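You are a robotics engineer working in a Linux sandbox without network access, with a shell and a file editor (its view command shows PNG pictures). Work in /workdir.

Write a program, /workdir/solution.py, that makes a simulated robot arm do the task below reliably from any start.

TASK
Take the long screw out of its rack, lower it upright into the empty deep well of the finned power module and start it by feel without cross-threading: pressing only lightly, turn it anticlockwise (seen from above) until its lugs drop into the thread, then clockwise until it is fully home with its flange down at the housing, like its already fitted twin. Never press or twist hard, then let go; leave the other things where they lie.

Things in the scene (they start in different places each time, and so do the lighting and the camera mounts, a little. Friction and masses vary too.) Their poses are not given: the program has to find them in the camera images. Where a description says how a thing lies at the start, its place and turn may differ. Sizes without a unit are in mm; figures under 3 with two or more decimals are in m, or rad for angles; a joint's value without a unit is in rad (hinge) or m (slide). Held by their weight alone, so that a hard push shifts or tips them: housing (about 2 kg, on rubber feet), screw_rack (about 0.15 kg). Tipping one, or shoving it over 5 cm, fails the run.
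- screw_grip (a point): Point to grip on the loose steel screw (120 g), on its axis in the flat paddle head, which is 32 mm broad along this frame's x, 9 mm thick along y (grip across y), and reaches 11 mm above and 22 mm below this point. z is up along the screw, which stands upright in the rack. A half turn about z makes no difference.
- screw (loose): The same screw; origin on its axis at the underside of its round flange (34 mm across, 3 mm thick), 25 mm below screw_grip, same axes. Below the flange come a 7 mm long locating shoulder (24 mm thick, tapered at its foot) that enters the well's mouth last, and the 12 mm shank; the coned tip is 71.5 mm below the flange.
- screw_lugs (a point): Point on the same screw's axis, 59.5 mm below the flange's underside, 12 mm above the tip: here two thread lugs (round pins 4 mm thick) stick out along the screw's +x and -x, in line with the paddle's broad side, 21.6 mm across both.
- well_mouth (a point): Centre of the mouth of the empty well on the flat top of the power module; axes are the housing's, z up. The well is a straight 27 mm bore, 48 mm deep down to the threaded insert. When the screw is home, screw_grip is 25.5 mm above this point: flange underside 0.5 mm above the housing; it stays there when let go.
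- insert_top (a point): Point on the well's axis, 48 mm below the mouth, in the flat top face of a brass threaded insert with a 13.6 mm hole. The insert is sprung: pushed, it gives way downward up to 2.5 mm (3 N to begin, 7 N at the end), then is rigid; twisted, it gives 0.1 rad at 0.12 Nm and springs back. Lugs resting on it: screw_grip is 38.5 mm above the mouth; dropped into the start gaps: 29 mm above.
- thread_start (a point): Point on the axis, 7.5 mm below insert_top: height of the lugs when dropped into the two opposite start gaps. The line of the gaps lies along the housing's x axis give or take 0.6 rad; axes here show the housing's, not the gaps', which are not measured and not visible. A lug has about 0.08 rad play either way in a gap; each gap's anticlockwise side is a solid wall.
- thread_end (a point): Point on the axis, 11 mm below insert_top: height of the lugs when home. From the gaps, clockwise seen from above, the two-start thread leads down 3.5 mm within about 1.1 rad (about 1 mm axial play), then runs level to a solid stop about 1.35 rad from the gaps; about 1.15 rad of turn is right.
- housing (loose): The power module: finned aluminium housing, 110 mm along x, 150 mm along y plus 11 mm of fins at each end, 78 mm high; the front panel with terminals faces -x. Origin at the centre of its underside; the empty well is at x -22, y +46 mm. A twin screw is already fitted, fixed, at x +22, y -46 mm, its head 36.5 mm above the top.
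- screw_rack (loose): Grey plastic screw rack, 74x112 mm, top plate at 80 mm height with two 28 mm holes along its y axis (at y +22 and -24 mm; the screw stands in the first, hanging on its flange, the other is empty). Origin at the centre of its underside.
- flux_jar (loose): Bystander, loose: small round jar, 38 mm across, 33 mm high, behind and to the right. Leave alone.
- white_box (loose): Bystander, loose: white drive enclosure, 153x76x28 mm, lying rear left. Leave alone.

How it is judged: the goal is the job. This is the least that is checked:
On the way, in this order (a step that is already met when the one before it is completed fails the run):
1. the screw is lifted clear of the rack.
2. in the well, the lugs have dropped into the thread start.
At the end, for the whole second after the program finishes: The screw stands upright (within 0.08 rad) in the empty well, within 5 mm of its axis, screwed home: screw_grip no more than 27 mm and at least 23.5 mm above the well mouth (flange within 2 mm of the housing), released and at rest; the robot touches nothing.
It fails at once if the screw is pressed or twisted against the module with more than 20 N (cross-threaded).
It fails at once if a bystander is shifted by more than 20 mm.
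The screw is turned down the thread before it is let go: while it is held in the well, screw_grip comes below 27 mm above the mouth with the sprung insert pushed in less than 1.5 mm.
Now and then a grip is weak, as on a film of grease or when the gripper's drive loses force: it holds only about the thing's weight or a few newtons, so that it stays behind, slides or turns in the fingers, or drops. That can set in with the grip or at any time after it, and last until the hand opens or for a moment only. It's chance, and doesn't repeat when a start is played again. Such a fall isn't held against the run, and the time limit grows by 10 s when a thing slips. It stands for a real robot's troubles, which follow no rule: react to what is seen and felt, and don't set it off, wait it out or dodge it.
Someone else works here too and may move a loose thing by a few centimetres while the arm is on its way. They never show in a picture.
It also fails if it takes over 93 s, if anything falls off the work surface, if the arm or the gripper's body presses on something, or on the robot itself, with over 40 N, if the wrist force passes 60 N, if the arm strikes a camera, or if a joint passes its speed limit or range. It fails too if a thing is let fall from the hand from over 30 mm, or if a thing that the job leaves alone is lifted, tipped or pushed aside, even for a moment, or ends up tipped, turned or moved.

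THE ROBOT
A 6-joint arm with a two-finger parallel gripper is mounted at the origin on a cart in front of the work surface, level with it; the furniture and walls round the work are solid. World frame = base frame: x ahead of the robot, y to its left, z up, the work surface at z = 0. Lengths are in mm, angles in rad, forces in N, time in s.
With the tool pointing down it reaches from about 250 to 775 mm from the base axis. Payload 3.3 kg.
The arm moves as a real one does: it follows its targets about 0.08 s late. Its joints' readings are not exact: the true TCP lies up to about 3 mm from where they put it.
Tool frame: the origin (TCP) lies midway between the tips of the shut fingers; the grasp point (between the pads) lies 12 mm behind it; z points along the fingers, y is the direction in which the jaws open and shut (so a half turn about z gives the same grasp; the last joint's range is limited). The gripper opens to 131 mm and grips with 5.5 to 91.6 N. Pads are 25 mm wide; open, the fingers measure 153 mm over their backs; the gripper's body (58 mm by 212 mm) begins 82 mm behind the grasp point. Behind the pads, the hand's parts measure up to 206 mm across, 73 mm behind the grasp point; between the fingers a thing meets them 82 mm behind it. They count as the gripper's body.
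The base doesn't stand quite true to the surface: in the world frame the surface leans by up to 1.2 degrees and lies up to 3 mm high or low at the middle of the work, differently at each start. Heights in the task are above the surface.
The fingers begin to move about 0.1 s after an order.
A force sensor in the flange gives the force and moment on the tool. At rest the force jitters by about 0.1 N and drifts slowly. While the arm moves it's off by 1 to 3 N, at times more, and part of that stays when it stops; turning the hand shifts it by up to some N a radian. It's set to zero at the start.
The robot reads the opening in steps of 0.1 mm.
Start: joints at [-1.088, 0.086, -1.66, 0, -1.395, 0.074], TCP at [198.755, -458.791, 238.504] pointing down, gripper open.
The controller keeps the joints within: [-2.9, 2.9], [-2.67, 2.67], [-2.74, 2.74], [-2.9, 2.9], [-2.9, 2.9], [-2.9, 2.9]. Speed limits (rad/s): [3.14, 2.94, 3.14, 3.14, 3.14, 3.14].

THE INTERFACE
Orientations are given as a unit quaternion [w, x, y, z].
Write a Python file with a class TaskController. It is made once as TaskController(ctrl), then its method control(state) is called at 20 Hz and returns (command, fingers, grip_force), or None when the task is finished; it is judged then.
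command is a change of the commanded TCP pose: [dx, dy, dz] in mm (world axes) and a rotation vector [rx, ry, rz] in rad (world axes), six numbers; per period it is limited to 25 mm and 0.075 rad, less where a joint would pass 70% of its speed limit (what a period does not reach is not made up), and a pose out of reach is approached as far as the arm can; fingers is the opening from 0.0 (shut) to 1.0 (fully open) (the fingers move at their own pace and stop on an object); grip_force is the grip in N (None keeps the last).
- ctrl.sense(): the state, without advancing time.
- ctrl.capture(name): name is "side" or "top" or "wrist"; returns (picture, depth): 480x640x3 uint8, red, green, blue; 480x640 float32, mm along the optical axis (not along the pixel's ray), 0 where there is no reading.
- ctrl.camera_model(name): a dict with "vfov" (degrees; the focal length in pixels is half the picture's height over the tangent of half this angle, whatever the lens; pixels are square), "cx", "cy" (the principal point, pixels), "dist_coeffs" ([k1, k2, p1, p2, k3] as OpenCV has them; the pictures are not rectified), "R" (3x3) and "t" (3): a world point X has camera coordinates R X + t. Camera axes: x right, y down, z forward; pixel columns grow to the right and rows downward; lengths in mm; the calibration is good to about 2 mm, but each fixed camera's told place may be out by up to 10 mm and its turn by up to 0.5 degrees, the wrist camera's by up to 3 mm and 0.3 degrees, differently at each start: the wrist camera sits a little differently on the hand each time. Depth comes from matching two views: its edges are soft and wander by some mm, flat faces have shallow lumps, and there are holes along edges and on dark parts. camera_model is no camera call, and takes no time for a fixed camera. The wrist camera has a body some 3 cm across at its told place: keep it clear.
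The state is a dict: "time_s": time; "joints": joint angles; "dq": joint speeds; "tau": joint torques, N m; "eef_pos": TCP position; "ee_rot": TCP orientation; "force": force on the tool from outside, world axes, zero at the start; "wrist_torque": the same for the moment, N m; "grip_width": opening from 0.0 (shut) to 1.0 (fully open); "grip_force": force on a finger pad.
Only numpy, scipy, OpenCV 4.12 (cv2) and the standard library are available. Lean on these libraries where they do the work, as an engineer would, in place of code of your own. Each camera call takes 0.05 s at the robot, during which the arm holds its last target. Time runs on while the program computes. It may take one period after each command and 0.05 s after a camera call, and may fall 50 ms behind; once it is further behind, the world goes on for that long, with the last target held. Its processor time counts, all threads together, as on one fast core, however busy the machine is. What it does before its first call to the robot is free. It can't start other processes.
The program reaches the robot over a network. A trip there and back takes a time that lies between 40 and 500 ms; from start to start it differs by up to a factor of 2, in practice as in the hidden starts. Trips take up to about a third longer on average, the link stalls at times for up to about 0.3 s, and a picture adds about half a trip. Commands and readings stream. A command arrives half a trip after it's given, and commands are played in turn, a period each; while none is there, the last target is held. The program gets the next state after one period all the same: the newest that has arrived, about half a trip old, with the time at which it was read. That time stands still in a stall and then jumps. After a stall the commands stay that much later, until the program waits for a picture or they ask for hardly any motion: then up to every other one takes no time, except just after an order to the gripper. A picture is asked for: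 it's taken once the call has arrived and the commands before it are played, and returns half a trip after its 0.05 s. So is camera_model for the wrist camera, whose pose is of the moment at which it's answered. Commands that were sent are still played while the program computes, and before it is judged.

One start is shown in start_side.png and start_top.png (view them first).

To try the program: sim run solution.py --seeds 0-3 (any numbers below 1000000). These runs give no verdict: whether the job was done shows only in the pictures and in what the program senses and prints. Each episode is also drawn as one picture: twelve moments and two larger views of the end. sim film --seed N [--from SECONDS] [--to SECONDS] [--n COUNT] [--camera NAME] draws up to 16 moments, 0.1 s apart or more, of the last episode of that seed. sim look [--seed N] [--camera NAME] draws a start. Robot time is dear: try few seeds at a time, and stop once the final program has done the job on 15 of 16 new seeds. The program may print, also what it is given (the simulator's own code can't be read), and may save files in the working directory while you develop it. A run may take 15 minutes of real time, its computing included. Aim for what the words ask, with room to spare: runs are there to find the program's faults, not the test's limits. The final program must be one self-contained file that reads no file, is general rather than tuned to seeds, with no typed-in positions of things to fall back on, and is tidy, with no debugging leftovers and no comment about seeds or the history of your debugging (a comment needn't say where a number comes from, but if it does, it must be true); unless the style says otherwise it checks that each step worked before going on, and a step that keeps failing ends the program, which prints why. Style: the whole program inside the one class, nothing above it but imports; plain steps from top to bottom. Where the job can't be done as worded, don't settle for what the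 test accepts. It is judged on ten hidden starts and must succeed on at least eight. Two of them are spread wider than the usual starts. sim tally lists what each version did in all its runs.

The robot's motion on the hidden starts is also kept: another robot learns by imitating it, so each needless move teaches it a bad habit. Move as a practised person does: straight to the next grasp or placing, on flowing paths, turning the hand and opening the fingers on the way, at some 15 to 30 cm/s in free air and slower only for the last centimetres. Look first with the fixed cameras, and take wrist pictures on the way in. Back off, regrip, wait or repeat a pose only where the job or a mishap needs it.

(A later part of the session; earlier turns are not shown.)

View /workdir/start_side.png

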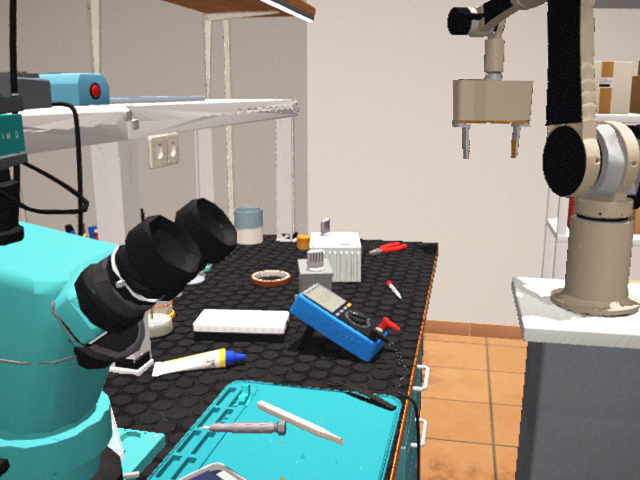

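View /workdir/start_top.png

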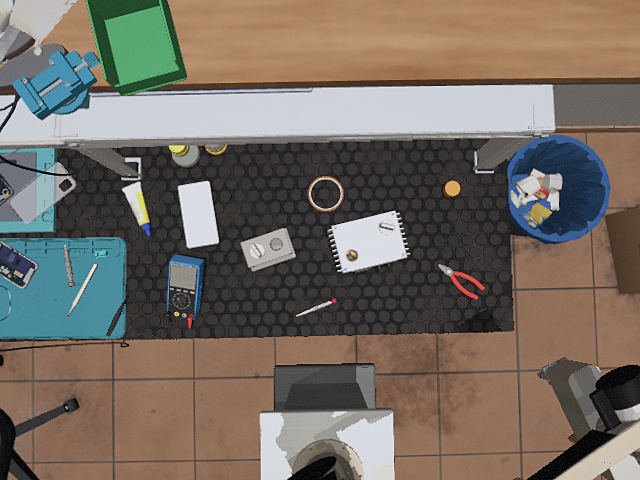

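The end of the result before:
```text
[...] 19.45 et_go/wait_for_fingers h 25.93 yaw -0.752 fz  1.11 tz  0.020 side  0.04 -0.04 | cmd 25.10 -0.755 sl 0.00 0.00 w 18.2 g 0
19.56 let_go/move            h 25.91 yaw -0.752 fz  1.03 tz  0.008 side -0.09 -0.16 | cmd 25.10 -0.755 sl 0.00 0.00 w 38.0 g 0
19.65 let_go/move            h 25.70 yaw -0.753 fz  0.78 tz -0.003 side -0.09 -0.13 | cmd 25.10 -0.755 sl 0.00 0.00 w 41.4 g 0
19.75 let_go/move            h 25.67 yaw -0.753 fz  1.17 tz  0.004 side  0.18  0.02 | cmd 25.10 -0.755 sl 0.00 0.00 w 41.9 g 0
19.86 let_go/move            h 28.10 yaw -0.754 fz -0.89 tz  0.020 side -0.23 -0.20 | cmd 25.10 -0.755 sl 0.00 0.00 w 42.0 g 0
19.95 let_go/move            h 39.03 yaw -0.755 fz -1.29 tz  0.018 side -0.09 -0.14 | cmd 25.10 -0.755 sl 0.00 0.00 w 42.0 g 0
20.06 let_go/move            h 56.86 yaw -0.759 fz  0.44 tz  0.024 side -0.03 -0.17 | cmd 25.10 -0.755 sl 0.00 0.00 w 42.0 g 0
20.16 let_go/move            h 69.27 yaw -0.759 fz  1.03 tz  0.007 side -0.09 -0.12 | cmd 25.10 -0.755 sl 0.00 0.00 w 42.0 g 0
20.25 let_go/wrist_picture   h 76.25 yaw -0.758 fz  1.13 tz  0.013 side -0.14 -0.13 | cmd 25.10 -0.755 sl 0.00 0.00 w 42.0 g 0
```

```bash
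cd /workdir/dev; cat > v4.py <<'E'
from u import *
import sys
for sd in sys.argv[1:]:
  log,pics,I=pickle.load(open(f'r_{sd}.pkl','rb'))
  sq=Ro.from_rotvec([I['surface'][1],-I['surface'][0],0]); print(I['camera_error'],I['hold'])
  print([ (p[2]['time_s'],p[2]['eef_pos'].round(2),abs(p[2]['dq']).max().round(3)) for p in pics])
  for st,ph,p,ex in log:
    if 'picture' in ph: print(ph,st['time_s'],st['eef_pos'].round(2))
  for st,ph,p,ex in log[::6]:
    if 'lower' in ph or ex is not None:
        R=Ro.from_quat(np.roll(st['ee_rot'],-1)); g=sq.inv().apply(st['eef_pos']+R.apply(I['hold'])-I['well']); t=sq.inv().apply(st['eef_pos']+R.apply(I['hold']+[0,0,90])-I['well'])
        print('%.2f %-18s'%(st['time_s'],ph[:18]),g.round(2),t[:2].round(2),np.round(ex[1:6],2) if ex else '',st['force'].round(1))
E
python3 v4.py 5
```

View /workdir/pics/film_38_5.png

```text
[2.93652773 0.665061   0.        ] [ -1.46885586   0.         -12.01173973]
[(0.3917, array([ 198.69, -458.57,  238.07]), np.float64(0.002)), (3.3333, array([ 566.89, -121.75,  147.91]), np.float64(0.003)), (7.5083, array([393.79, 167.45, 186.03]), np.float64(0.014)), (20.4917, array([397.52, 151.23, 145.57]), np.float64(0.003))]
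pick_from_rack/wrist_picture 3.05 [ 563.06 -124.77  148.66]
pick_from_rack/wrist_picture 3.0833 [ 564.36 -123.71  148.31]
carry_to_well/wrist_picture 7.2 [395.14 164.68 193.14]
carry_to_well/wrist_picture 7.2417 [394.38 166.27 191.17]
let_go/wrist_picture 20.2083 [399.45 148.42 138.91]
let_go/wrist_picture 20.25 [398.87 149.33 141.61]
7.75 lower_into_well/mo [-10.24  23.92 117.51] [-10.15  23.92]  [-0.3  1.  -1.1]
8.05 lower_into_well/mo [ -2.5    6.25 111.02] [-2.45  6.18]  [ 1.1  0.1 -1. ]
8.35 lower_into_well/mo [ 0.14 -0.82 93.21] [ 0.16 -0.94]  [ 0.6 -0.  -0.8]
8.65 lower_into_well/mo [ 0.43 -1.26 72.35] [ 0.48 -1.4 ]  [ 0.9  0.2 -0.9]
8.95 lower_into_well    [ 0.16 -1.3  52.41] [ 0.15 -1.5 ] [-0.98 -0.47  0.01 -0.03 -0.08] [-0.   0.3 -1.1]
9.25 lower_into_well    [ 0.54 -0.43 47.88] [ 0.69 -0.55] [-0.98  0.36 -0.    0.03  0.05] [ 0.2 -0.2 -0.2]
9.54 lower_into_well    [3.000e-02 5.000e-02 4.475e+01] [0.06 0.02] [-0.98  0.22 -0.01 -0.47  1.08] [-0.5  0.5 -0.4]
9.85 lower_into_well    [1.000e-02 2.000e-02 4.197e+01] [ 0.03 -0.02] [-0.98  0.52 -0.01 -0.47  2.04] [-0.2  1.9 -0. ]
10.16 lower_into_well    [5.000e-02 1.000e-02 4.084e+01] [ 0.09 -0.02] [-0.98  0.11 -0.01 -0.48  2.26] [-0.1  2.1 -0.4]
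10.44 lower_into_well    [ 0.04 -0.04 39.67] [ 0.07 -0.07] [-0.98  0.29  0.01 -0.49  2.58] [-0.3  2.7 -0.2]
10.76 lower_into_well    [ 1.200e-01 -3.000e-02  3.857e+01] [ 0.16 -0.06] [-0.98  2.82 -0.01 -0.85  2.66] [-0.4  2.4  2.3]
11.05 lower_into_well    [ 0.11 -0.06 37.38] [ 0.15 -0.09] [-0.98  4.62  0.   -1.    2.73] [-0.7  2.5  4.1]
11.36 find_thread_start  [ 0.14 -0.07 37.13] [ 0.18 -0.11] [-0.98  4.48  0.01 -0.94  2.85] [-0.7  2.7  3.9]
11.65 find_thread_start  [ 2.000e-02 -1.200e-01  3.711e+01] [ 0.06 -0.15] [-0.91  5.02 -0.01 -1.26  2.78] [-0.7  2.6  4.5]
11.96 find_thread_start  [-0.12 -0.22 37.11] [-0.08 -0.26] [-0.8   4.54 -0.   -1.32  2.81] [-1.6  2.6  4. ]
12.26 find_thread_start  [-0.23 -0.31 37.12] [-0.19 -0.34] [-0.7   4.93  0.01 -1.32  2.7 ] [-1.4  2.4  4.4]
12.55 find_thread_start  [-0.34 -0.41 37.11] [-0.3  -0.45] [-0.59  3.98  0.03 -1.4   2.53] [-1.9  1.6  3.4]
12.85 find_thread_start  [-0.46 -0.46 37.11] [-0.42 -0.49] [-0.49  4.65  0.02 -1.19  2.1 ] [-1.5  1.5  4.1]
13.15 find_thread_start  [-0.65 -0.52 36.88] [-0.65 -0.58] [-0.38  4.24  0.04 -0.89  1.58] [-2.   1.2  3.7]
13.45 find_thread_start  [-0.75 -0.62 36.81] [-0.77 -0.68] [-0.28  5.    0.06 -0.81  1.26] [-1.1  0.6  4.4]
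13.74 find_thread_start  [-0.86 -0.73 36.73] [-0.9 -0.8] [-0.18  5.08  0.05 -0.62  0.96] [-0.9 -0.7  4.5]
14.05 find_thread_start  [-0.94 -0.82 36.66] [-0.99 -0.9 ] [-0.07  4.69  0.07 -0.53  0.63] [-1.1 -0.9  4.1]
14.34 find_thread_start  [-1.02 -0.93 36.6 ] [-1.08 -1.02] [ 0.03  4.75  0.09 -0.48  0.2 ] [-1.3 -1.3  4.1]
14.63 find_thread_start  [-1.08 -1.03 36.55] [-1.15 -1.12] [ 0.14  5.44  0.09 -0.37 -0.22] [-0.7 -1.8  4.8]
14.96 find_thread_start  [-1.12 -1.07 36.5 ] [-1.19 -1.17] [ 0.25  5.07  0.12 -0.33  0.17] [-0.9 -1.2  4.5]
15.25 find_thread_start  [-1.25 -1.06 36.31] [-1.36 -1.16] [ 0.35  0.03  0.14 -0.4   0.78] [-2.  -1.  -0.6]
15.55 find_thread_start  [-0.75 -0.84 35.34] [-0.83 -0.94] [ 0.39 -0.03  0.13 -0.71 -0.21] [-1.6 -1.9 -0.6]
15.86 find_thread_start  [-0.14 -0.57 31.16] [-0.15 -0.65] [ 0.39  0.12  0.1  -2.95 -1.59] [-3.4 -3.6 -0.5]
16.14 find_thread_start  [-0.07 -0.53 29.72] [-0.04 -0.59] [ 0.39  1.96  0.11 -3.86 -2.16] [-4.9 -3.9  1.3]
16.43 find_thread_start  [ 1.000e-02 -4.900e-01  2.859e+01] [ 0.08 -0.54] [ 0.39  2.98  0.11 -4.48 -2.58] [-4.9 -4.7  2.3]
16.74 turn_home          [ 0.06 -0.48 27.53] [ 0.13 -0.54] [ 0.4   5.04  0.1  -4.84 -2.63] [-5.4 -4.2  4.4]
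17.04 turn_home          [ 2.000e-02 -2.700e-01  2.753e+01] [ 0.09 -0.32] [ 0.27  4.93  0.11 -5.05 -1.98] [-5.8 -3.7  4.3]
17.36 turn_home          [-1.000e-02 -6.000e-02  2.751e+01] [ 0.06 -0.12] [ 0.1   4.53  0.07 -4.81 -2.48] [-5.9 -4.   3.9]
17.65 turn_home          [-0.08  0.13 27.42] [-0.03  0.06] [-0.05  2.58  0.06 -3.89 -2.36] [-5.6 -3.8  2. ]
17.95 turn_home          [-0.05  0.31 27.07] [0.04 0.26] [-0.21  2.37  0.04 -3.93 -1.99] [-4.3 -3.6  1.7]
18.25 turn_home          [-1.000e-02  5.000e-01  2.672e+01] [0.11 0.47] [-0.36  1.53  0.03 -3.76 -1.79] [-4.4 -2.4  0.9]
18.55 turn_home          [ 0.08  0.65 26.12] [0.21 0.61] [-0.52  1.34  0.01 -3.29 -1.59] [-3.  -2.   0.7]
18.85 turn_home          [ 0.27  0.85 25.96] [0.43 0.83] [-0.68  6.11  0.02 -4.04 -0.79] [-4.5 -0.9  5.5]
19.14 let_go/wait_for_fi [ 0.36  0.91 25.94] [0.51 0.9 ] [-0.75  7.16  0.04 -4.19 -0.95] [-4.8 -1.5  6.6]
19.45 let_go/wait_for_fi [ 1.34  1.34 25.93] [1.76 1.43] [-0.75  1.11  0.02  0.04 -0.04] [-0.1 -0.3  0.5]
19.75 let_go/move        [ 0.77  1.07 25.67] [1.07 1.11] [-0.75  1.17  0.    0.18  0.02] [ 1.  -0.4  0.6]
20.06 let_go/move        [-2.86  0.99 56.86] [-3.13  0.85] [-0.76  0.44  0.02 -0.03 -0.17] [-1.1 -0.9 -0.2]
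```

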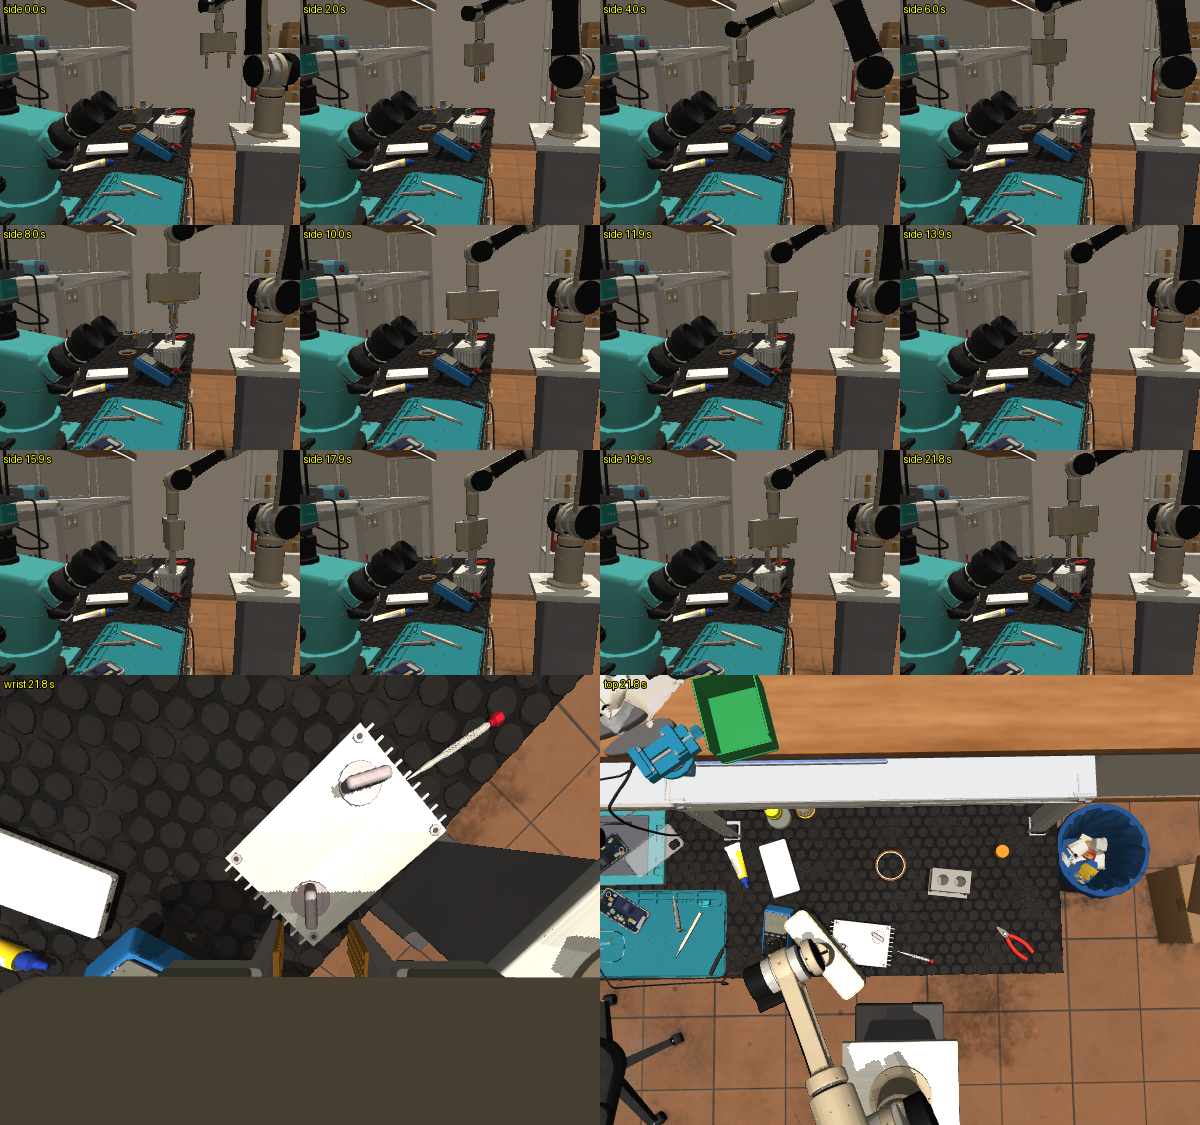

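```bash
cd /workdir; cat > dev/edit1.py <<'E'
s=open('solution.py').read()
a=s.index('    def __init__'); b=s.index('    # ------------------------------------------------------------------ seeing')
new='''    def __init__(self, ctrl):
        self.ctrl = ctrl
        self.state = None
        self.gap = self.OPENING
        self.holding = False
        self.hold = self.GRASP_POINT.copy()   # the grip point in the tool frame
        self.hold_pitch = 0.0                 # hand pitch that stands the held screw upright
        self.square = Rotation.identity()     # turns world z into the surface's normal
        self.camera_error = np.zeros(3)
        self.shelf_edge, self.shelf_under = np.inf, np.inf
        self.gap_yaw = None                   # yaw of the thread's start gaps, once felt
        self.loads = deque(maxlen=16)         # recent force and moment readings
        self.rays = {}
        self.steps = self.job()

    def control(self, state):
        self.state = state
        self.loads.append(np.r_[state["force"], state["wrist_torque"]])
        try:
            return next(self.steps, None)
        except RuntimeError as reason:
            print("Stopped:", reason)
            return None

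    # ------------------------------------------------------------------ the job

    def job(self):
        """After a mishap the hand opens, looks, and takes up the work where the screw is."""
        self.start()
        self.survey()
        yield from self.find_screw()
        for _ in range(6):
            turned = ((yield from self.grasp())
                      and (yield from self.bring_into_well())
                      and (yield from self.start_thread())
                      and (yield from self.turn_home()))
            yield from self.let_go()
            yield from self.find_screw()
            if turned and self.is_home():
                print("Done: the screw is home.")
                return
            self.mishap = "the screw is not home" if turned else self.mishap
            print("Trying again:", self.mishap)
        raise RuntimeError("too many mishaps, the last: " + self.mishap)

    def failed(self, why):
        self.mishap = why
        return False

    def find_screw(self):
        """Looks at the screw from just above; from higher up if it is not where expected."""
        self.gap = self.APPROACH_GAP
        seen = self.screw
        for _ in range(4):
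            view = self.beside(self.screw, back=20, up=65) if seen is not None else self.beside(self.screw, back=40, up=125)
            rise = self.screw[2] + 45 - self.pose[2]
            yield from self.move([self.beside(self.pose, up=rise), view] if rise > 5 else [view])
            seen = self.see_screw((yield from self.wrist_picture()))
            if seen is not None:
                self.screw = seen
                if np.linalg.norm(seen[:2] - self.pose[:2]) < 70:
                    return
        raise RuntimeError("the screw is not to be seen")

    def grasp(self):
        aside = np.linalg.norm(self.screw[:2] - self.pose[:2])
        above = [self.beside(self.screw, up=up) for up in ((55, 30) if aside > 30 else (35,))]
        yield from self.move([*above, self.screw], speed=150)
        self.gap = 0.0
        yield from self.wait_for_fingers()
        self.holding = abs(self.width() - self.HEAD_THICK) < 2.5
        return self.holding or self.failed("the fingers did not close on the screw's head")

    def bring_into_well(self):
        """Ends with the lugs just above the insert, or lower if they are already in it."""
        if self.is_in_well():
            self.begin_feeling()
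            return True
        rack = self.screw
        travel = self.HOUSING_TOP + self.HOME + self.HEAD_TOP + 20 + self.TIP   # the tip passes over the twin
        lifted = self.beside(rack, up=travel - self.RACK_TOP - self.FLANGE)
        view = self.well_view()
        over = self.beside(view, up=travel - self.heights(view))
        leave = lifted + (over - lifted) * min(0.5, 45 / np.linalg.norm((over - lifted)[:3]))
        if not (yield from self.move([self.beside(rack, up=80), lifted, leave, over, view])):
            return self.failed("the screw slipped out of the fingers")
        for _ in range(3):
            if not (yield from self.find_well()):
                return self.failed("the screw slipped out of the fingers")
            yaw = self.entry_yaw()
            self.screw = self.in_well(self.RESTING, yaw)
            aside = np.linalg.norm(self.well[:2] - self.pose[:2])
            above = [self.in_well(self.TIP + up, yaw) for up in ((26, 12, 0) if aside > 32 else (14, 0))]
            if (yield from self.move([*above, self.in_well(self.RESTING + 13, yaw)], speed=75, end_speed=15, guard=6)):
                self.begin_feeling()
                return True
            if self.lost():
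                return self.failed("the screw slipped out of the fingers")
            yield from self.move([self.beside(self.pose, up=max(5, view[2] - self.pose[2])), self.well_view()])
        raise RuntimeError("the screw keeps catching on its way into the well")

    def find_well(self):
        """Measures the held screw and the well in one picture, so that camera errors cancel."""
        for retreat in (0, 25, 60, 100):
            if retreat and not (yield from self.move([self.beside(self.well_view(), back=retreat / 2, up=retreat)])):
                return False
            cloud = yield from self.wrist_picture()
            if not self.see_hold():
                return False
            found = self.see_well(cloud)
            if found and retreat > 25:
                yield from self.move([self.well_view()])
                found = self.see_well((yield from self.wrist_picture()))
            if found:
                return True
        raise RuntimeError("the well is not to be seen")

    def start_thread(self):
        """Rests the lugs on the insert, turns anticlockwise until they drop, and follows them down."""
        if self.height < self.RESTING - 5:
            return True
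        self.gap_yaw = None
        if abs(self.yaw - self.entry_yaw()) > 0.1 or self.height < self.RESTING + 2:
            above = self.in_well(self.RESTING + 4, self.yaw)
            yield from self.move([above, self.in_well(self.RESTING + 4, self.entry_yaw())], speed=150)
            self.begin_feeling()
        rest = yield from self.press(self.RESTING)
        if rest is None:
            return self.failed("the insert was not felt")
        for _ in range(3):
            gap_yaw = yield from self.turn_to_gap()
            if gap_yaw is None:
                return self.failed("the start gaps were not felt")
            floor = yield from self.press(rest - (self.RESTING - self.DROPPED), gap_yaw)
            if floor is None or floor < rest - 6:
                break
        before = self.hold[2]
        yield from self.wrist_picture()
        if not self.see_hold(keep=True) or abs(self.hold[2] - before) > 1.5:
            return self.failed("the screw slid in the fingers")
        if floor is None or abs(rest - floor - (self.RESTING - self.DROPPED)) > 2.5:
            return self.failed("the lugs did not drop into the thread")
        self.gap_yaw, self.height = gap_yaw, floor
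        return True

    def turn_to_gap(self):
        """Turns until the insert's push is gone or a lug meets the wall; gives the gaps' yaw."""
        for _ in range(300):
            if self.lost() or self.seen_yaw() > self.housing_yaw + self.GAP_RANGE + 0.2:
                break
            if self.push() < 1.8:
                return self.seen_yaw() + 0.05
            if self.twist() < -0.07:
                return self.seen_yaw() - 0.1
            self.yaw = min(self.yaw + 0.38 * self.DT, max(self.yaw, self.seen_yaw() + 0.15))
            self.height += self.DT * 0.3 * (self.push() - np.clip(self.push(), 3.5, 7))
            yield self.feel_step()
        return None

    def turn_home(self):
        """Turns clockwise, sinking with the thread and yielding to any push or pull."""
        pitch = (self.DROPPED - self.HOME) / self.THREAD_RAMP
        if self.gap_yaw is None:
            self.gap_yaw = self.yaw + np.clip((self.DROPPED - self.height) / pitch, 0, self.THREAD_RAMP)
        end = self.gap_yaw - self.THREAD_TURN
        speed = 0.0
        for _ in range(200):
            if self.lost():
                return self.failed("the screw slipped out of the fingers")
            if self.twist() > 0.08:
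                self.yaw = self.seen_yaw() + 0.05
                yield self.feel_step()
                break
            if self.seen_yaw() < end + 0.02:
                break
            speed = min(speed + 0.15, 0.6, 0.15 + 2 * (self.yaw - end))
            step = np.clip(self.yaw - max(end, self.seen_yaw() - 0.25), 0, speed * self.DT)
            self.yaw -= step
            if self.gap_yaw - self.yaw < self.THREAD_RAMP:
                self.height -= pitch * step
            self.height += self.DT * 0.3 * (self.push() - np.clip(self.push(), -1, 4))
            yield self.feel_step()
        return self.seen_height() < self.HOME + 2.5 or self.failed("the thread did not take the screw down")

    def let_go(self):
        self.gap, self.holding = self.APPROACH_GAP, False
        if self.width() > 5 and self.is_in_well():
            self.screw = self.in_well(np.clip(self.seen_height(), self.HOME, self.RESTING), self.pose[3])
        self.set_hold(self.GRASP_POINT.copy(), 0.0)
        yield from self.wait_for_fingers()

    # ------------------------------------------------------------ in the well

    def entry_yaw(self):
        """Clockwise of anywhere that the gaps can be."""
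        return self.housing_yaw - self.GAP_RANGE - 0.36

    def in_well(self, height, yaw):
        return np.array([*(self.well + self.square.apply([0, 0, height])), yaw, self.hold_pitch])

    def well_view(self):
        return self.beside(self.in_well(self.TIP + 28, self.entry_yaw()), back=22)

    def from_mouth(self, point):
        return self.square.inv().apply(point[:3] - self.well)

    def is_in_well(self):
        return np.linalg.norm(self.from_mouth(self.screw)[:2]) < 20

    def is_home(self):
        return self.is_in_well() and abs(self.from_mouth(self.screw)[2] - self.HOME) < 1.4

    def seen_height(self):
        return self.from_mouth(self.state["eef_pos"] + self.hand_turn().apply(self.hold))[2]

    def seen_yaw(self):
        y = (self.square.inv() * self.hand_turn()).apply([0, 1, 0])
        return self.pose[3] + self.wrap(np.arctan2(y[0], -y[1]) - self.pose[3], 2 * np.pi)

    def begin_feeling(self):
        self.zero = np.median(self.loads, axis=0)
        self.height, self.yaw = self.from_mouth(self.pose)[2], self.pose[3]
        self.slide = np.zeros(2)

    def load(self):
        return np.mean(list(self.loads)[-2:], axis=0) - self.zero

    def push(self):
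        return self.load()[2]

    def twist(self):
        """The rise in moment about the axis; the sensor's zero wanders as the hand turns."""
        moments = np.array(self.loads)[:, 5]
        return moments[-2:].mean() - np.median(moments[:8])

    def feel_step(self):
        """Commands the present height and yaw, giving way sideways to the load on the screw."""
        moment = self.load()[3:]
        side = np.array([moment[1], -moment[0]]) / -self.SENSOR_TO_TIP
        excess = side * max(0, 1 - 0.8 / max(np.linalg.norm(side), 1e-9))
        self.slide = np.clip(self.slide + self.DT * np.clip(0.5 * excess, -3, 3), -4, 4)
        pose = self.in_well(self.height, self.yaw)
        pose[:2] += self.slide
        return self.command(pose)

    def press(self, expected, yaw=None):
        """Sinks until the insert's spring pushes back; gives the height at which it began to."""
        free = self.seen_height()
        for _ in range(200):
            seen = self.seen_height()
            if self.lost() or seen < expected - 4:
                break
            if self.push() < 1.6:
                free = seen
            elif self.push() > 3.2:
                self.height = np.clip(self.height, seen - 1.6, seen - 1.0)
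                return free
            speed, lead = (15, 6) if self.height > expected + 2 else (5, 2.5)
            self.height = max(self.height - speed * self.DT, min(self.height, seen - lead))
            if yaw is not None:
                self.yaw += np.clip(yaw - self.yaw, -0.03, 0.03)
            yield self.feel_step()
        return None

    # ------------------------------------------------------------------ moving

    def start(self):
        self.sent_pos, self.sent_turn = self.state["eef_pos"].copy(), self.hand_turn()
        x = self.sent_turn.apply([1, 0, 0])
        self.pose = np.array([*(self.sent_pos + self.sent_turn.apply(self.hold)), np.arctan2(x[1], x[0]), 0])
        self.wrist = self.ctrl.camera_model("wrist")
        self.mount_turn = self.sent_turn.inv().as_matrix() @ self.wrist["R"].T
        self.mount_pos = self.sent_turn.inv().apply(-self.wrist["R"].T @ self.wrist["t"] - self.sent_pos)

    def hand_turn(self):
        return Rotation.from_quat(np.roll(self.state["ee_rot"], -1))

    def width(self):
        return self.state["grip_width"] * self.OPENING

    def lost(self):
        return self.holding and self.width() < self.HEAD_THICK - 3

    def set_hold(self, hold, pitch):
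        self.pose[:3] += self.sent_turn.apply(hold - self.hold)
        self.hold, self.hold_pitch = hold, pitch

    @staticmethod
    def wrap(angle, period):
        return (angle + period / 2) % period - period / 2

    def beside(self, pose, back=0.0, up=0.0):
        """The pose raised, and drawn back from the wrist camera's side."""
        return pose + [*self.square.apply([-back * np.cos(pose[3]), -back * np.sin(pose[3]), up]), 0, 0]

    def hand_poses(self, poses):
        """TCP positions and turns for poses; near the shelf the hand leans back to clear it."""
        yaw = poses[:, 3]
        turn = self.square * Rotation.from_euler("ZYX", np.c_[yaw, poses[:, 4], np.full(len(yaw), np.pi)])
        pos = poses[:, :3] - turn.apply(self.hold)
        camera = turn.apply(self.mount_pos)[:, 0] + 18
        body = 29 * abs(np.cos(yaw)) + 106 * abs(np.sin(yaw)) + turn.apply([0, 0, -187])[:, 0]
        overhang = pos[:, 0] + np.maximum(camera, body) + 20 - self.shelf_edge
        level = np.clip((pos[:, 2] + 220 - self.shelf_under) / 18, 0, 1)
        angle = np.clip(overhang / 270, 0, 0.3) * level ** 2 * (3 - 2 * level)
        lean = Rotation.from_euler("y", -angle[:, None])
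        pivot = np.c_[pos[:, :2], np.full(len(pos), self.HOUSING_TOP - 15)]
        return pivot + lean.apply(pos - pivot), lean * turn

    def command(self, pose):
        self.pose = np.array(pose, float)
        pos, turn = self.hand_poses(self.pose[None])
        shift, spin = pos[0] - self.sent_pos, (turn[0] * self.sent_turn.inv()).as_rotvec()
        shift *= min(1, 20 / max(np.linalg.norm(shift), 1e-9))
        spin *= min(1, 0.07 / max(np.linalg.norm(spin), 1e-9))
        self.sent_pos, self.sent_turn = self.sent_pos + shift, Rotation.from_rotvec(spin) * self.sent_turn
        return np.r_[shift, spin], self.gap / self.OPENING, self.GRIP_FORCE

    def move(self, corners, speed=280.0, end_speed=0.0, guard=np.inf):
        """A smooth path that rounds the corners and ends on the last.

        False if it was broken off: the screw was lost, or the upward force rose by `guard`.
        """
        points = np.array([self.pose, *corners])
        degree = min(2, len(corners))
        knots = np.r_[np.zeros(degree), np.linspace(0, 1, len(points) - degree + 1), np.ones(degree)]
        path = BSpline(knots, points, degree)
        u = np.linspace(0, 1, 200)
        pos, turn = self.hand_poses(path(u))
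        steps = np.c_[np.diff(pos, axis=0), (turn[1:] * turn[:-1].inv()).as_rotvec() * [400, 400, 230]]
        length = np.linalg.norm(steps, axis=1) + 1e-6
        bend = np.linalg.norm(np.diff(steps / length[:, None], axis=0), axis=1) / length[1:]
        v = np.r_[0, np.clip(np.sqrt(2 * self.ACCEL / (bend + 1e-9)), 30, speed), end_speed]
        for i in range(len(length)):
            v[i + 1] = min(v[i + 1], np.sqrt(v[i] ** 2 + 2 * self.ACCEL * length[i]))
        for i in reversed(range(len(length))):
            v[i] = min(v[i], np.sqrt(v[i + 1] ** 2 + 1.4 * self.ACCEL * length[i]))
        times = np.r_[0, np.cumsum(2 * length / (v[1:] + v[:-1]))]
        unloaded = self.state["force"][2]
        for t in np.linspace(0, times[-1], int(times[-1] / self.DT) + 2)[1:]:
            if self.state["force"][2] > unloaded + guard:
                yield self.command(self.beside(self.pose, up=self.state["eef_pos"][2] - self.sent_pos[2]))
                return False
            if self.lost():
                for braking in (0.2, 0.2, 0.3, 0.6):
                    t -= braking * self.DT
                    yield self.command(path(np.interp(t, times, u)))
                    t += self.DT * (1 - braking)
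                return False
            yield self.command(path(np.interp(t, times, u)))
        return True

    def wait_for_fingers(self):
        widths = deque(maxlen=2)
        for _ in range(40):
            if self.gap > 0 and self.width() > 20:
                return
            yield self.command(self.pose)
            widths.append(self.width())
            if self.gap == 0 and max(widths) < self.HEAD_THICK + 1:
                return

'''
s=s[:a]+new+s[b:]
s=s.replace('import cv2\n','from collections import deque\n\nimport cv2\n')
s=s.replace('''    DT = 0.05
''','''    DT = 0.05
    ACCEL = 600.0
''')
s=s.replace("    HEAD_TOP, FLANGE, TIP = 11.0, 25.0, 96.5\n","    HEAD_TOP, FLANGE, TIP = 11.0, 25.0, 96.5\n    HEAD_THICK = 9.0\n")
s=s.replace("[x, y, z, yaw] of","[x, y, z, yaw, pitch] of")
s=s.replace('''        self.screw = np.append(self.on_surface(rack[1].mean(0), self.RACK_TOP + self.FLANGE),
                               self.wrap(self.long_axis(rack[1]), np.pi))''','''        self.screw = np.array([*self.on_surface(rack[1].mean(0), self.RACK_TOP + self.FLANGE),
                               self.wrap(self.long_axis(rack[1]), np.pi), 0])''')
s=s.replace("top - self.HEAD_TOP, yaw]))","top - self.HEAD_TOP, yaw, 0]))")
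s=s.replace("(h > 104) & (h < 135) &","(h > 104) & (h < 140) &")
a=s.index('    def see_screw'); b=s.index('    def see_well')
s=s[:a]+'''    def see_screw(self, cloud):
        """The grip pose of the loose screw, upright in the rack or the well; None if not seen."""
        self.fit_surface(cloud, (25, 10, 4, 2.5))
        heads = [p for p in self.see_heads(cloud)
                 if np.linalg.norm(p[:2] - self.screw[:2]) < np.linalg.norm(p[:2] - self.twin)]
        if not heads:
            return None
        head = min(heads, key=lambda p: np.linalg.norm(p[:2] - self.screw[:2]))
        yaw = self.pose[3] + self.wrap(head[3] - self.pose[3], np.pi)
        if np.linalg.norm(self.from_mouth(head)[:2]) > 20:
            self.square_up()
            return np.array([*head[:3], yaw, 0])
        ring = abs(np.linalg.norm(cloud[..., :2] - self.well[:2], axis=-1) - 25) < 4
        face = cloud[ring & (abs(cloud[..., 2] - self.well[2]) < 6)]
        if len(face) > 50:
            self.well[2] += np.median(self.square.inv().apply(face - self.well)[:, 2])
        print("seen in well", self.from_mouth(head), [self.from_mouth(p)[2] for p in self.see_heads(cloud)])
        return self.in_well(self.from_mouth(head)[2], yaw)

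    def see_hold(self, keep=False):
        """Fits the screw's outline to the points between the pads; False if it is not there.

        Small changes are ignored with `keep`, and a small pitch always.
        """
        near = self.near
        points = near[(abs(near[..., 1]) < 2.2) & (abs(near[..., 0]) < 45) & (near[..., 2] > -45) & (near[..., 2] < 95)]
        head = points[(abs(points[:, 0]) < 8) & (points[:, 2] < 5), 2]
        if self.lost() or len(head) < 30:
            return False
        points = points[:, ::2]

        def misfit(p):
            cos, sin = np.cos(p[2]), np.sin(p[2])
            x, z = ((points - p[:2]) @ [[cos, sin], [-sin, cos]]).T
            top = np.hypot(z + self.HEAD_TOP, np.maximum(abs(x) - 15.3, 0))
            edge = np.hypot(x - 15.3, np.maximum(abs(z - 5) - 16, 0))
            shank = np.hypot(x - 5.3, np.maximum(abs(z - 69) - 9, 0)) if not keep else edge
            return np.minimum(np.minimum(top, edge), shank)

        fits = [least_squares(misfit, [0, np.median(head) + self.HEAD_TOP, pitch], loss="arctan", f_scale=1.5,
                              x_scale=[1, 1, 0.02], max_nfev=15) for pitch in (0, -0.1, 0.1)]
        x, z, pitch = min(fits, key=lambda fit: fit.cost).x
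        print("hold", keep, np.round([x, z, pitch], 3))
        if not keep:
            self.set_hold(np.array([x, 0, z]), pitch if abs(pitch) > 0.015 else 0.0)
        elif abs(z - self.hold[2]) > 1.5:
            self.set_hold(np.array([self.hold[0], 0, z]), self.hold_pitch)
        return True

'''+s[b:]
s=s.replace('''        old = self.surface
''','').replace('''        print("planes", old.round(4), self.surface.round(4), plane.round(4))
''','').replace('''            print("well", self.well.round(1), fit.round(2), len(rim), twin, self.housing_yaw)
            if twin:''','''            if twin and abs(fit[2] - 14.5) < 1.5:''')
open('solution.py','w').write(s)
E
python3 dev/edit1.py
sed -i 's/try: f=s.feel(); ex=.*/try: l=s.load(); ex=(s.seen_height(),s.seen_yaw()-s.housing_yaw,l[2],s.twist(),-l[4]\/.3,l[3]\/.3,s.height,s.pose[3]-s.housing_yaw,*s.slide)/' dev/wrap.py
python3 - <<'E'
import numpy as np
from scipy.spatial.transform import Rotation as R
# pitch sign check: the screw's down axis in tool coords for hand pitch p
p=.1; t=R.from_euler("ZYX",[0,p,np.pi]); d=t.inv().apply([0,0,-1]); print(d, np.array([d[0],d[2]])@[[np.cos(p),np.sin(p)],[-np.sin(p),np.cos(p)]])
E
dev/run.sh 5 1 2 4; python3 dev/tr.py 5 3
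```

```text
[ 9.98334166e-02 -1.21852867e-16  9.95004165e-01] [6.4789276e-18 1.0000000e+00]
seed 5: ran (24.19 s, 0.22 s of it while the program computed)
  peaks (forces smoothed over 0.04 s; joint_speed as a share of its limit): {'wrist_N': 6.91, 'joint_speed': 0.35}
  printed:
    Trying again: the screw slipped out of the fingers
    hold False [-1.0440e+00 -1.1588e+01 -8.0000e-03]
    hold True [-1.2040e+00 -1.1572e+01 -3.0000e-03]
    seen in well [-1.4843196 -0.7877266 25.3108262] [np.float64(25.448701545666292), np.float64(25.31082620172372)]
    Done: the screw is home.
seed 5 drawn, picture: /workdir/pics/film_39_5.png
seed 1: ran (19.42 s, 0.1 s of it while the program computed)
  peaks (forces smoothed over 0.04 s; joint_speed as a share of its limit): {'wrist_N': 5.12, 'joint_speed': 0.29}
  printed:
    hold False [-4.5700e-01 -1.2118e+01 -3.0000e-03]
    hold True [-4.5500e-01 -1.2084e+01 -6.0000e-03]
    seen in well [-1.74596684 -1.92993541 25.30405477] [np.float64(25.65298071590926), np.float64(25.304054774811853)]
    Done: the screw is home.
seed 1 drawn, picture: /workdir/pics/film_40_1.png
seed 2: stopped at 9.86 s: the force at the wrist passed 60 N (9.86 s, 0.11 s of it while the program computed)
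  peaks (forces smoothed over 0.04 s; joint_speed as a share of its limit): {'wrist_N': 60.52, 'joint_speed': 0.2}; upsets: ['housing was moved 19 mm at 9.2 s']
  printed:
    hold False [-3.380e-01 -1.307e+01  1.000e-03]
seed 2 drawn, picture: /workdir/pics/film_41_2.png
seed 4: ran (21.83 s, 0.05 s of it while the program computed)
  peaks (forces smoothed over 0.04 s; joint_speed as a share of its limit): {'wrist_N': 6.35, 'joint_speed': 0.25}
  printed:
    hold False [-6.1200e-01 -1.1658e+01  5.0000e-03]
    hold True [ -0.45  -11.714   0.   ]
    seen in well [-1.63766855 -0.23708762 25.288633  ] [np.float64(25.442524154506774), np.float64(25.288633003690734)]
    Done: the screw is home.
seed 4 drawn, picture: /workdir/pics/film_42_4.png
12.32 start_thread/press     h 56.00 yaw -0.962 fz -0.55 tz -0.010 side -0.05 -0.04 | cmd 50.75 -0.960 sl 0.00 0.00 w 8.8 g 35
12.47 start_thread/press     h 51.10 yaw -0.960 fz -0.71 tz -0.007 side  0.01 -0.00 | cmd 48.50 -0.960 sl 0.00 0.00 w 8.8 g 35
12.62 start_thread/press     h 50.54 yaw -0.960 fz  0.02 tz  0.011 side  0.01  0.03 | cmd 46.25 -0.960 sl 0.00 0.00 w 8.8 g 35
12.78 start_thread/press     h 47.82 yaw -0.959 fz  0.07 tz  0.020 side -0.05  0.05 | cmd 44.00 -0.960 sl 0.00 0.00 w 8.8 g 35
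12.91 start_thread/press     h 45.63 yaw -0.960 fz -0.02 tz  0.010 side  0.04  0.54 | cmd 41.75 -0.960 sl 0.00 0.00 w 8.8 g 35
13.05 start_thread/press     h 43.54 yaw -0.960 fz -0.15 tz  0.003 side  0.12  1.10 | cmd 40.25 -0.960 sl 0.00 0.02 w 8.8 g 35
13.22 start_thread/press     h 41.00 yaw -0.960 fz -0.58 tz -0.017 side  0.24  1.38 | cmd 39.50 -0.960 sl 0.01 0.05 w 8.8 g 35
13.36 start_thread/press     h 40.29 yaw -0.960 fz -0.14 tz -0.018 side  0.35  1.54 | cmd 38.75 -0.960 sl 0.02 0.11 w 8.8 g 35
13.52 start_thread/press     h 39.61 yaw -0.960 fz  0.48 tz -0.003 side  0.24  1.33 | cmd 38.00 -0.960 sl 0.03 0.15 w 8.8 g 35
13.67 start_thread/press     h 38.97 yaw -0.960 fz  2.08 tz -0.006 side -0.01  1.09 | cmd 37.25 -0.960 sl 0.03 0.18 w 8.8 g 35
13.82 start_thread/press     h 38.17 yaw -0.960 fz  3.08 tz -0.002 side -0.02  1.00 | cmd 36.50 -0.960 sl 0.03 0.20 w 8.8 g 35
13.97 art_thread/turn_to_gap h 37.45 yaw -0.960 fz  4.51 tz  0.004 side -0.05  0.94 | cmd 36.50 -0.903 sl 0.03 0.21 w 8.8 g 35
14.12 art_thread/turn_to_gap h 37.02 yaw -0.928 fz  5.04 tz  0.001 side -0.10  0.91 | cmd 36.50 -0.846 sl 0.03 0.22 w 8.8 g 35
14.27 art_thread/turn_to_gap h 37.02 yaw -0.873 fz  4.97 tz  0.001 side -0.07  0.97 | cmd 36.50 -0.789 sl 0.03 0.23 w 8.8 g 35
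14.41 art_thread/turn_to_gap h 37.03 yaw -0.819 fz  4.97 tz  0.016 side -0.08  0.88 | cmd 36.50 -0.732 sl 0.03 0.24 w 8.8 g 35
14.57 art_thread/turn_to_gap h 37.02 yaw -0.759 fz  5.25 tz  0.014 side -0.10  0.77 | cmd 36.50 -0.675 sl 0.03 0.24 w 8.8 g 35
14.71 art_thread/turn_to_gap h 37.02 yaw -0.705 fz  5.38 tz  0.018 side -0.13  0.71 | cmd 36.50 -0.618 sl 0.03 0.24 w 8.8 g 35
14.87 art_thread/turn_to_gap h 37.01 yaw -0.645 fz  5.36 tz  0.023 side -0.15  0.85 | cmd 36.50 -0.561 sl 0.03 0.24 w 8.8 g 35
15.02 art_thread/turn_to_gap h 36.91 yaw -0.588 fz  5.57 tz  0.019 side -0.17  0.86 | cmd 36.50 -0.504 sl 0.03 0.25 w 8.8 g 35
15.17 art_thread/turn_to_gap h 36.78 yaw -0.531 fz  5.21 tz  0.023 side -0.07  0.98 | cmd 36.50 -0.447 sl 0.03 0.26 w 8.8 g 35
15.26 art_thread/turn_to_gap h 36.76 yaw -0.496 fz  5.31 tz  0.023 side  0.00  1.05 | cmd 36.50 -0.390 sl 0.02 0.27 w 8.8 g 35
15.47 art_thread/turn_to_gap h 36.74 yaw -0.428 fz  5.67 tz  0.026 side  0.03  0.92 | cmd 36.50 -0.333 sl 0.02 0.29 w 8.8 g 35
15.62 art_thread/turn_to_gap h 36.72 yaw -0.378 fz  5.86 tz  0.011 side  0.05  0.82 | cmd 36.50 -0.276 sl 0.03 0.29 w 8.8 g 35
15.77 art_thread/turn_to_gap h 36.67 yaw -0.325 fz  6.31 tz  0.005 side -0.03  0.52 | cmd 36.50 -0.219 sl 0.03 0.29 w 8.8 g 35
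15.93 art_thread/turn_to_gap h 36.67 yaw -0.264 fz  6.85 tz  0.014 side -0.01  0.62 | cmd 36.50 -0.162 sl 0.03 0.29 w 8.8 g 35
16.07 art_thread/turn_to_gap h 36.66 yaw -0.211 fz  7.07 tz  0.015 side -0.01  0.50 | cmd 36.50 -0.105 sl 0.03 0.29 w 8.8 g 35
16.22 art_thread/turn_to_gap h 36.64 yaw -0.154 fz  6.95 tz  0.004 side  0.03  0.56 | cmd 36.51 -0.048 sl 0.03 0.29 w 8.8 g 35
16.37 art_thread/turn_to_gap h 36.63 yaw -0.097 fz  7.47 tz  0.002 side  0.05  0.56 | cmd 36.52 0.009 sl 0.03 0.29 w 8.8 g 35
16.52 art_thread/turn_to_gap h 36.64 yaw -0.036 fz  7.70 tz  0.005 side  0.07  0.55 | cmd 36.55 0.066 sl 0.03 0.29 w 8.8 g 35
16.67 art_thread/turn_to_gap h 36.62 yaw 0.017 fz  7.34 tz  0.009 side  0.07  0.58 | cmd 36.56 0.123 sl 0.03 0.29 w 8.8 g 35
16.82 art_thread/turn_to_gap h 36.63 yaw 0.074 fz  7.91 tz  0.045 side  0.02  0.39 | cmd 36.60 0.180 sl 0.03 0.29 w 8.8 g 35
16.98 art_thread/turn_to_gap h 36.62 yaw 0.135 fz  6.79 tz  0.032 side  0.22  0.35 | cmd 36.60 0.237 sl 0.03 0.29 w 8.8 g 35
17.12 art_thread/turn_to_gap h 36.62 yaw 0.192 fz  5.64 tz  0.055 side  0.19  0.27 | cmd 36.60 0.294 sl 0.03 0.29 w 8.8 g 35
17.27 art_thread/turn_to_gap h 36.61 yaw 0.246 fz  5.13 tz  0.030 side  0.19  0.51 | cmd 36.60 0.351 sl 0.03 0.29 w 8.8 g 35
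17.43 art_thread/turn_to_gap h 36.56 yaw 0.306 fz  4.12 tz  0.048 side -0.04  0.77 | cmd 36.60 0.408 sl 0.03 0.29 w 8.8 g 35
17.57 start_thread/press     h 36.24 yaw 0.360 fz -0.52 tz  0.052 side  0.22  0.88 | cmd 35.09 0.391 sl 0.03 0.30 w 8.8 g 35
17.73 start_thread/press     h 36.17 yaw 0.413 fz  0.03 tz  0.027 side  0.22  0.72 | cmd 32.84 0.391 sl 0.03 0.30 w 8.8 g 35
17.85 start_thread/press     h 35.38 yaw 0.395 fz -0.07 tz  0.028 side -0.61  0.01 | cmd 31.34 0.391 sl 0.03 0.30 w 8.8 g 35
18.02 start_thread/press     h 32.58 yaw 0.391 fz -0.57 tz -0.034 side -0.24 -0.33 | cmd 30.84 0.391 sl 0.03 0.30 w 8.8 g 35
18.16 start_thread/press     h 31.30 yaw 0.391 fz -0.56 tz -0.017 side -0.29 -0.47 | cmd 30.09 0.391 sl 0.03 0.30 w 8.8 g 35
18.32 start_thread/press     h 30.92 yaw 0.391 fz -0.45 tz -0.013 side -0.32 -0.42 | cmd 29.34 0.391 sl 0.03 0.30 w 8.8 g 35
18.47 start_thread/press     h 30.19 yaw 0.391 fz  0.10 tz -0.006 side -0.30 -0.43 | cmd 28.59 0.391 sl 0.03 0.30 w 8.8 g 35
18.62 start_thread/press     h 29.62 yaw 0.391 fz  2.27 tz -0.016 side -0.55 -0.72 | cmd 27.84 0.391 sl 0.03 0.30 w 8.8 g 35
18.77 t_thread/wrist_picture h 28.84 yaw 0.391 fz  3.24 tz -0.002 side -0.58 -0.68 | cmd 27.34 0.391 sl 0.02 0.29 w 8.8 g 35
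19.12 turn_home              h 27.89 yaw 0.391 fz  4.27 tz -0.002 side -0.59 -0.59 | cmd 29.89 0.368 sl 0.02 0.29 w 8.8 g 35
19.27 turn_home              h 27.90 yaw 0.380 fz  4.92 tz  0.002 side -0.60 -0.44 | cmd 29.67 0.286 sl 0.02 0.29 w 8.8 g 35
19.41 turn_home              h 27.90 yaw 0.329 fz  4.64 tz -0.003 side -0.17 -0.05 | cmd 29.41 0.196 sl 0.02 0.29 w 8.8 g 35
19.57 turn_home              h 27.89 yaw 0.232 fz  3.85 tz -0.022 side -0.21 -0.16 | cmd 29.14 0.106 sl 0.02 0.29 w 8.8 g 35
19.71 turn_home              h 27.88 yaw 0.153 fz  3.62 tz -0.030 side -0.20 -0.73 | cmd 28.85 0.016 sl 0.02 0.29 w 8.8 g 35
19.88 turn_home              h 27.87 yaw 0.053 fz  3.25 tz -0.027 side -0.27 -0.69 | cmd 28.57 -0.074 sl 0.02 0.29 w 8.8 g 35
20.02 turn_home              h 27.86 yaw -0.032 fz  2.97 tz -0.034 side -0.33 -0.98 | cmd 28.28 -0.164 sl 0.01 0.28 w 8.8 g 35
20.17 turn_home              h 27.86 yaw -0.122 fz  2.41 tz -0.041 side -0.45 -0.98 | cmd 27.99 -0.254 sl 0.01 0.26 w 8.8 g 35
20.31 turn_home              h 27.87 yaw -0.207 fz  1.81 tz -0.017 side -0.44 -0.76 | cmd 27.71 -0.344 sl 0.00 0.25 w 8.8 g 35
20.47 turn_home              h 27.72 yaw -0.302 fz  0.37 tz -0.036 side -0.23 -0.34 | cmd 27.42 -0.434 sl 0.00 0.25 w 8.8 g 35
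20.62 turn_home              h 27.47 yaw -0.397 fz  0.18 tz -0.026 side -0.03 -0.30 | cmd 27.13 -0.524 sl 0.00 0.25 w 8.8 g 35
20.76 turn_home              h 27.32 yaw -0.477 fz -0.66 tz -0.028 side  0.59 -0.19 | cmd 26.87 -0.607 sl 0.00 0.25 w 8.8 g 35
20.91 turn_home              h 27.24 yaw -0.565 fz  0.08 tz -0.041 side  1.16  0.00 | cmd 26.67 -0.669 sl 0.01 0.25 w 8.8 g 35
21.07 turn_home              h 27.09 yaw -0.641 fz  0.62 tz -0.042 side  1.12 -0.16 | cmd 26.57 -0.714 sl 0.04 0.25 w 8.8 g 35
21.22 turn_home              h 27.01 yaw -0.693 fz  0.26 tz -0.032 side  1.14 -0.26 | cmd 26.57 -0.746 sl 0.06 0.24 w 8.8 g 35
21.38 turn_home              h 26.96 yaw -0.733 fz  0.32 tz -0.028 side  1.02 -0.06 | cmd 26.57 -0.759 sl 0.08 0.24 w 8.8 g 35
21.52 et_go/wait_for_fingers h 27.37 yaw -0.755 fz -0.29 tz -0.021 side  1.06  0.16 | cmd 26.57 -0.759 sl 0.08 0.24 w 8.8 g 35
21.67 et_go/wait_for_fingers h 27.38 yaw -0.758 fz  0.30 tz  0.002 side  0.50  0.09 | cmd 26.57 -0.759 sl 0.08 0.24 w 13.8 g 0
21.82 find_screw/move        h 27.36 yaw -0.758 fz  0.79 tz  0.003 side -0.04  0.00 | cmd 26.57 -0.759 sl 0.08 0.24 w 39.1 g 0
21.96 find_screw/move        h 27.38 yaw -0.758 fz  0.63 tz -0.008 side  0.08  0.06 | cmd 26.57 -0.759 sl 0.08 0.24 w 41.9 g 0
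22.12 find_screw/move        h 36.68 yaw -0.760 fz -1.68 tz  0.012 side -0.19 -0.08 | cmd 26.57 -0.759 sl 0.08 0.24 w 42.0 g 0
22.27 find_screw/move        h 61.80 yaw -0.765 fz  1.71 tz  0.010 side -0.02 -0.16 | cmd 26.57 -0.759 sl 0.08 0.24 w 42.0 g 0
22.42 find_screw/move        h 81.08 yaw -0.765 fz  1.82 tz  0.004 side -0.06 -0.08 | cmd 26.57 -0.759 sl 0.08 0.24 w 42.0 g 0
22.55 nd_screw/wrist_picture h 89.48 yaw -0.762 fz  0.54 tz  0.011 side -0.16 -0.03 | cmd 26.57 -0.759 sl 0.08 0.24 w 42.0 g 0
```

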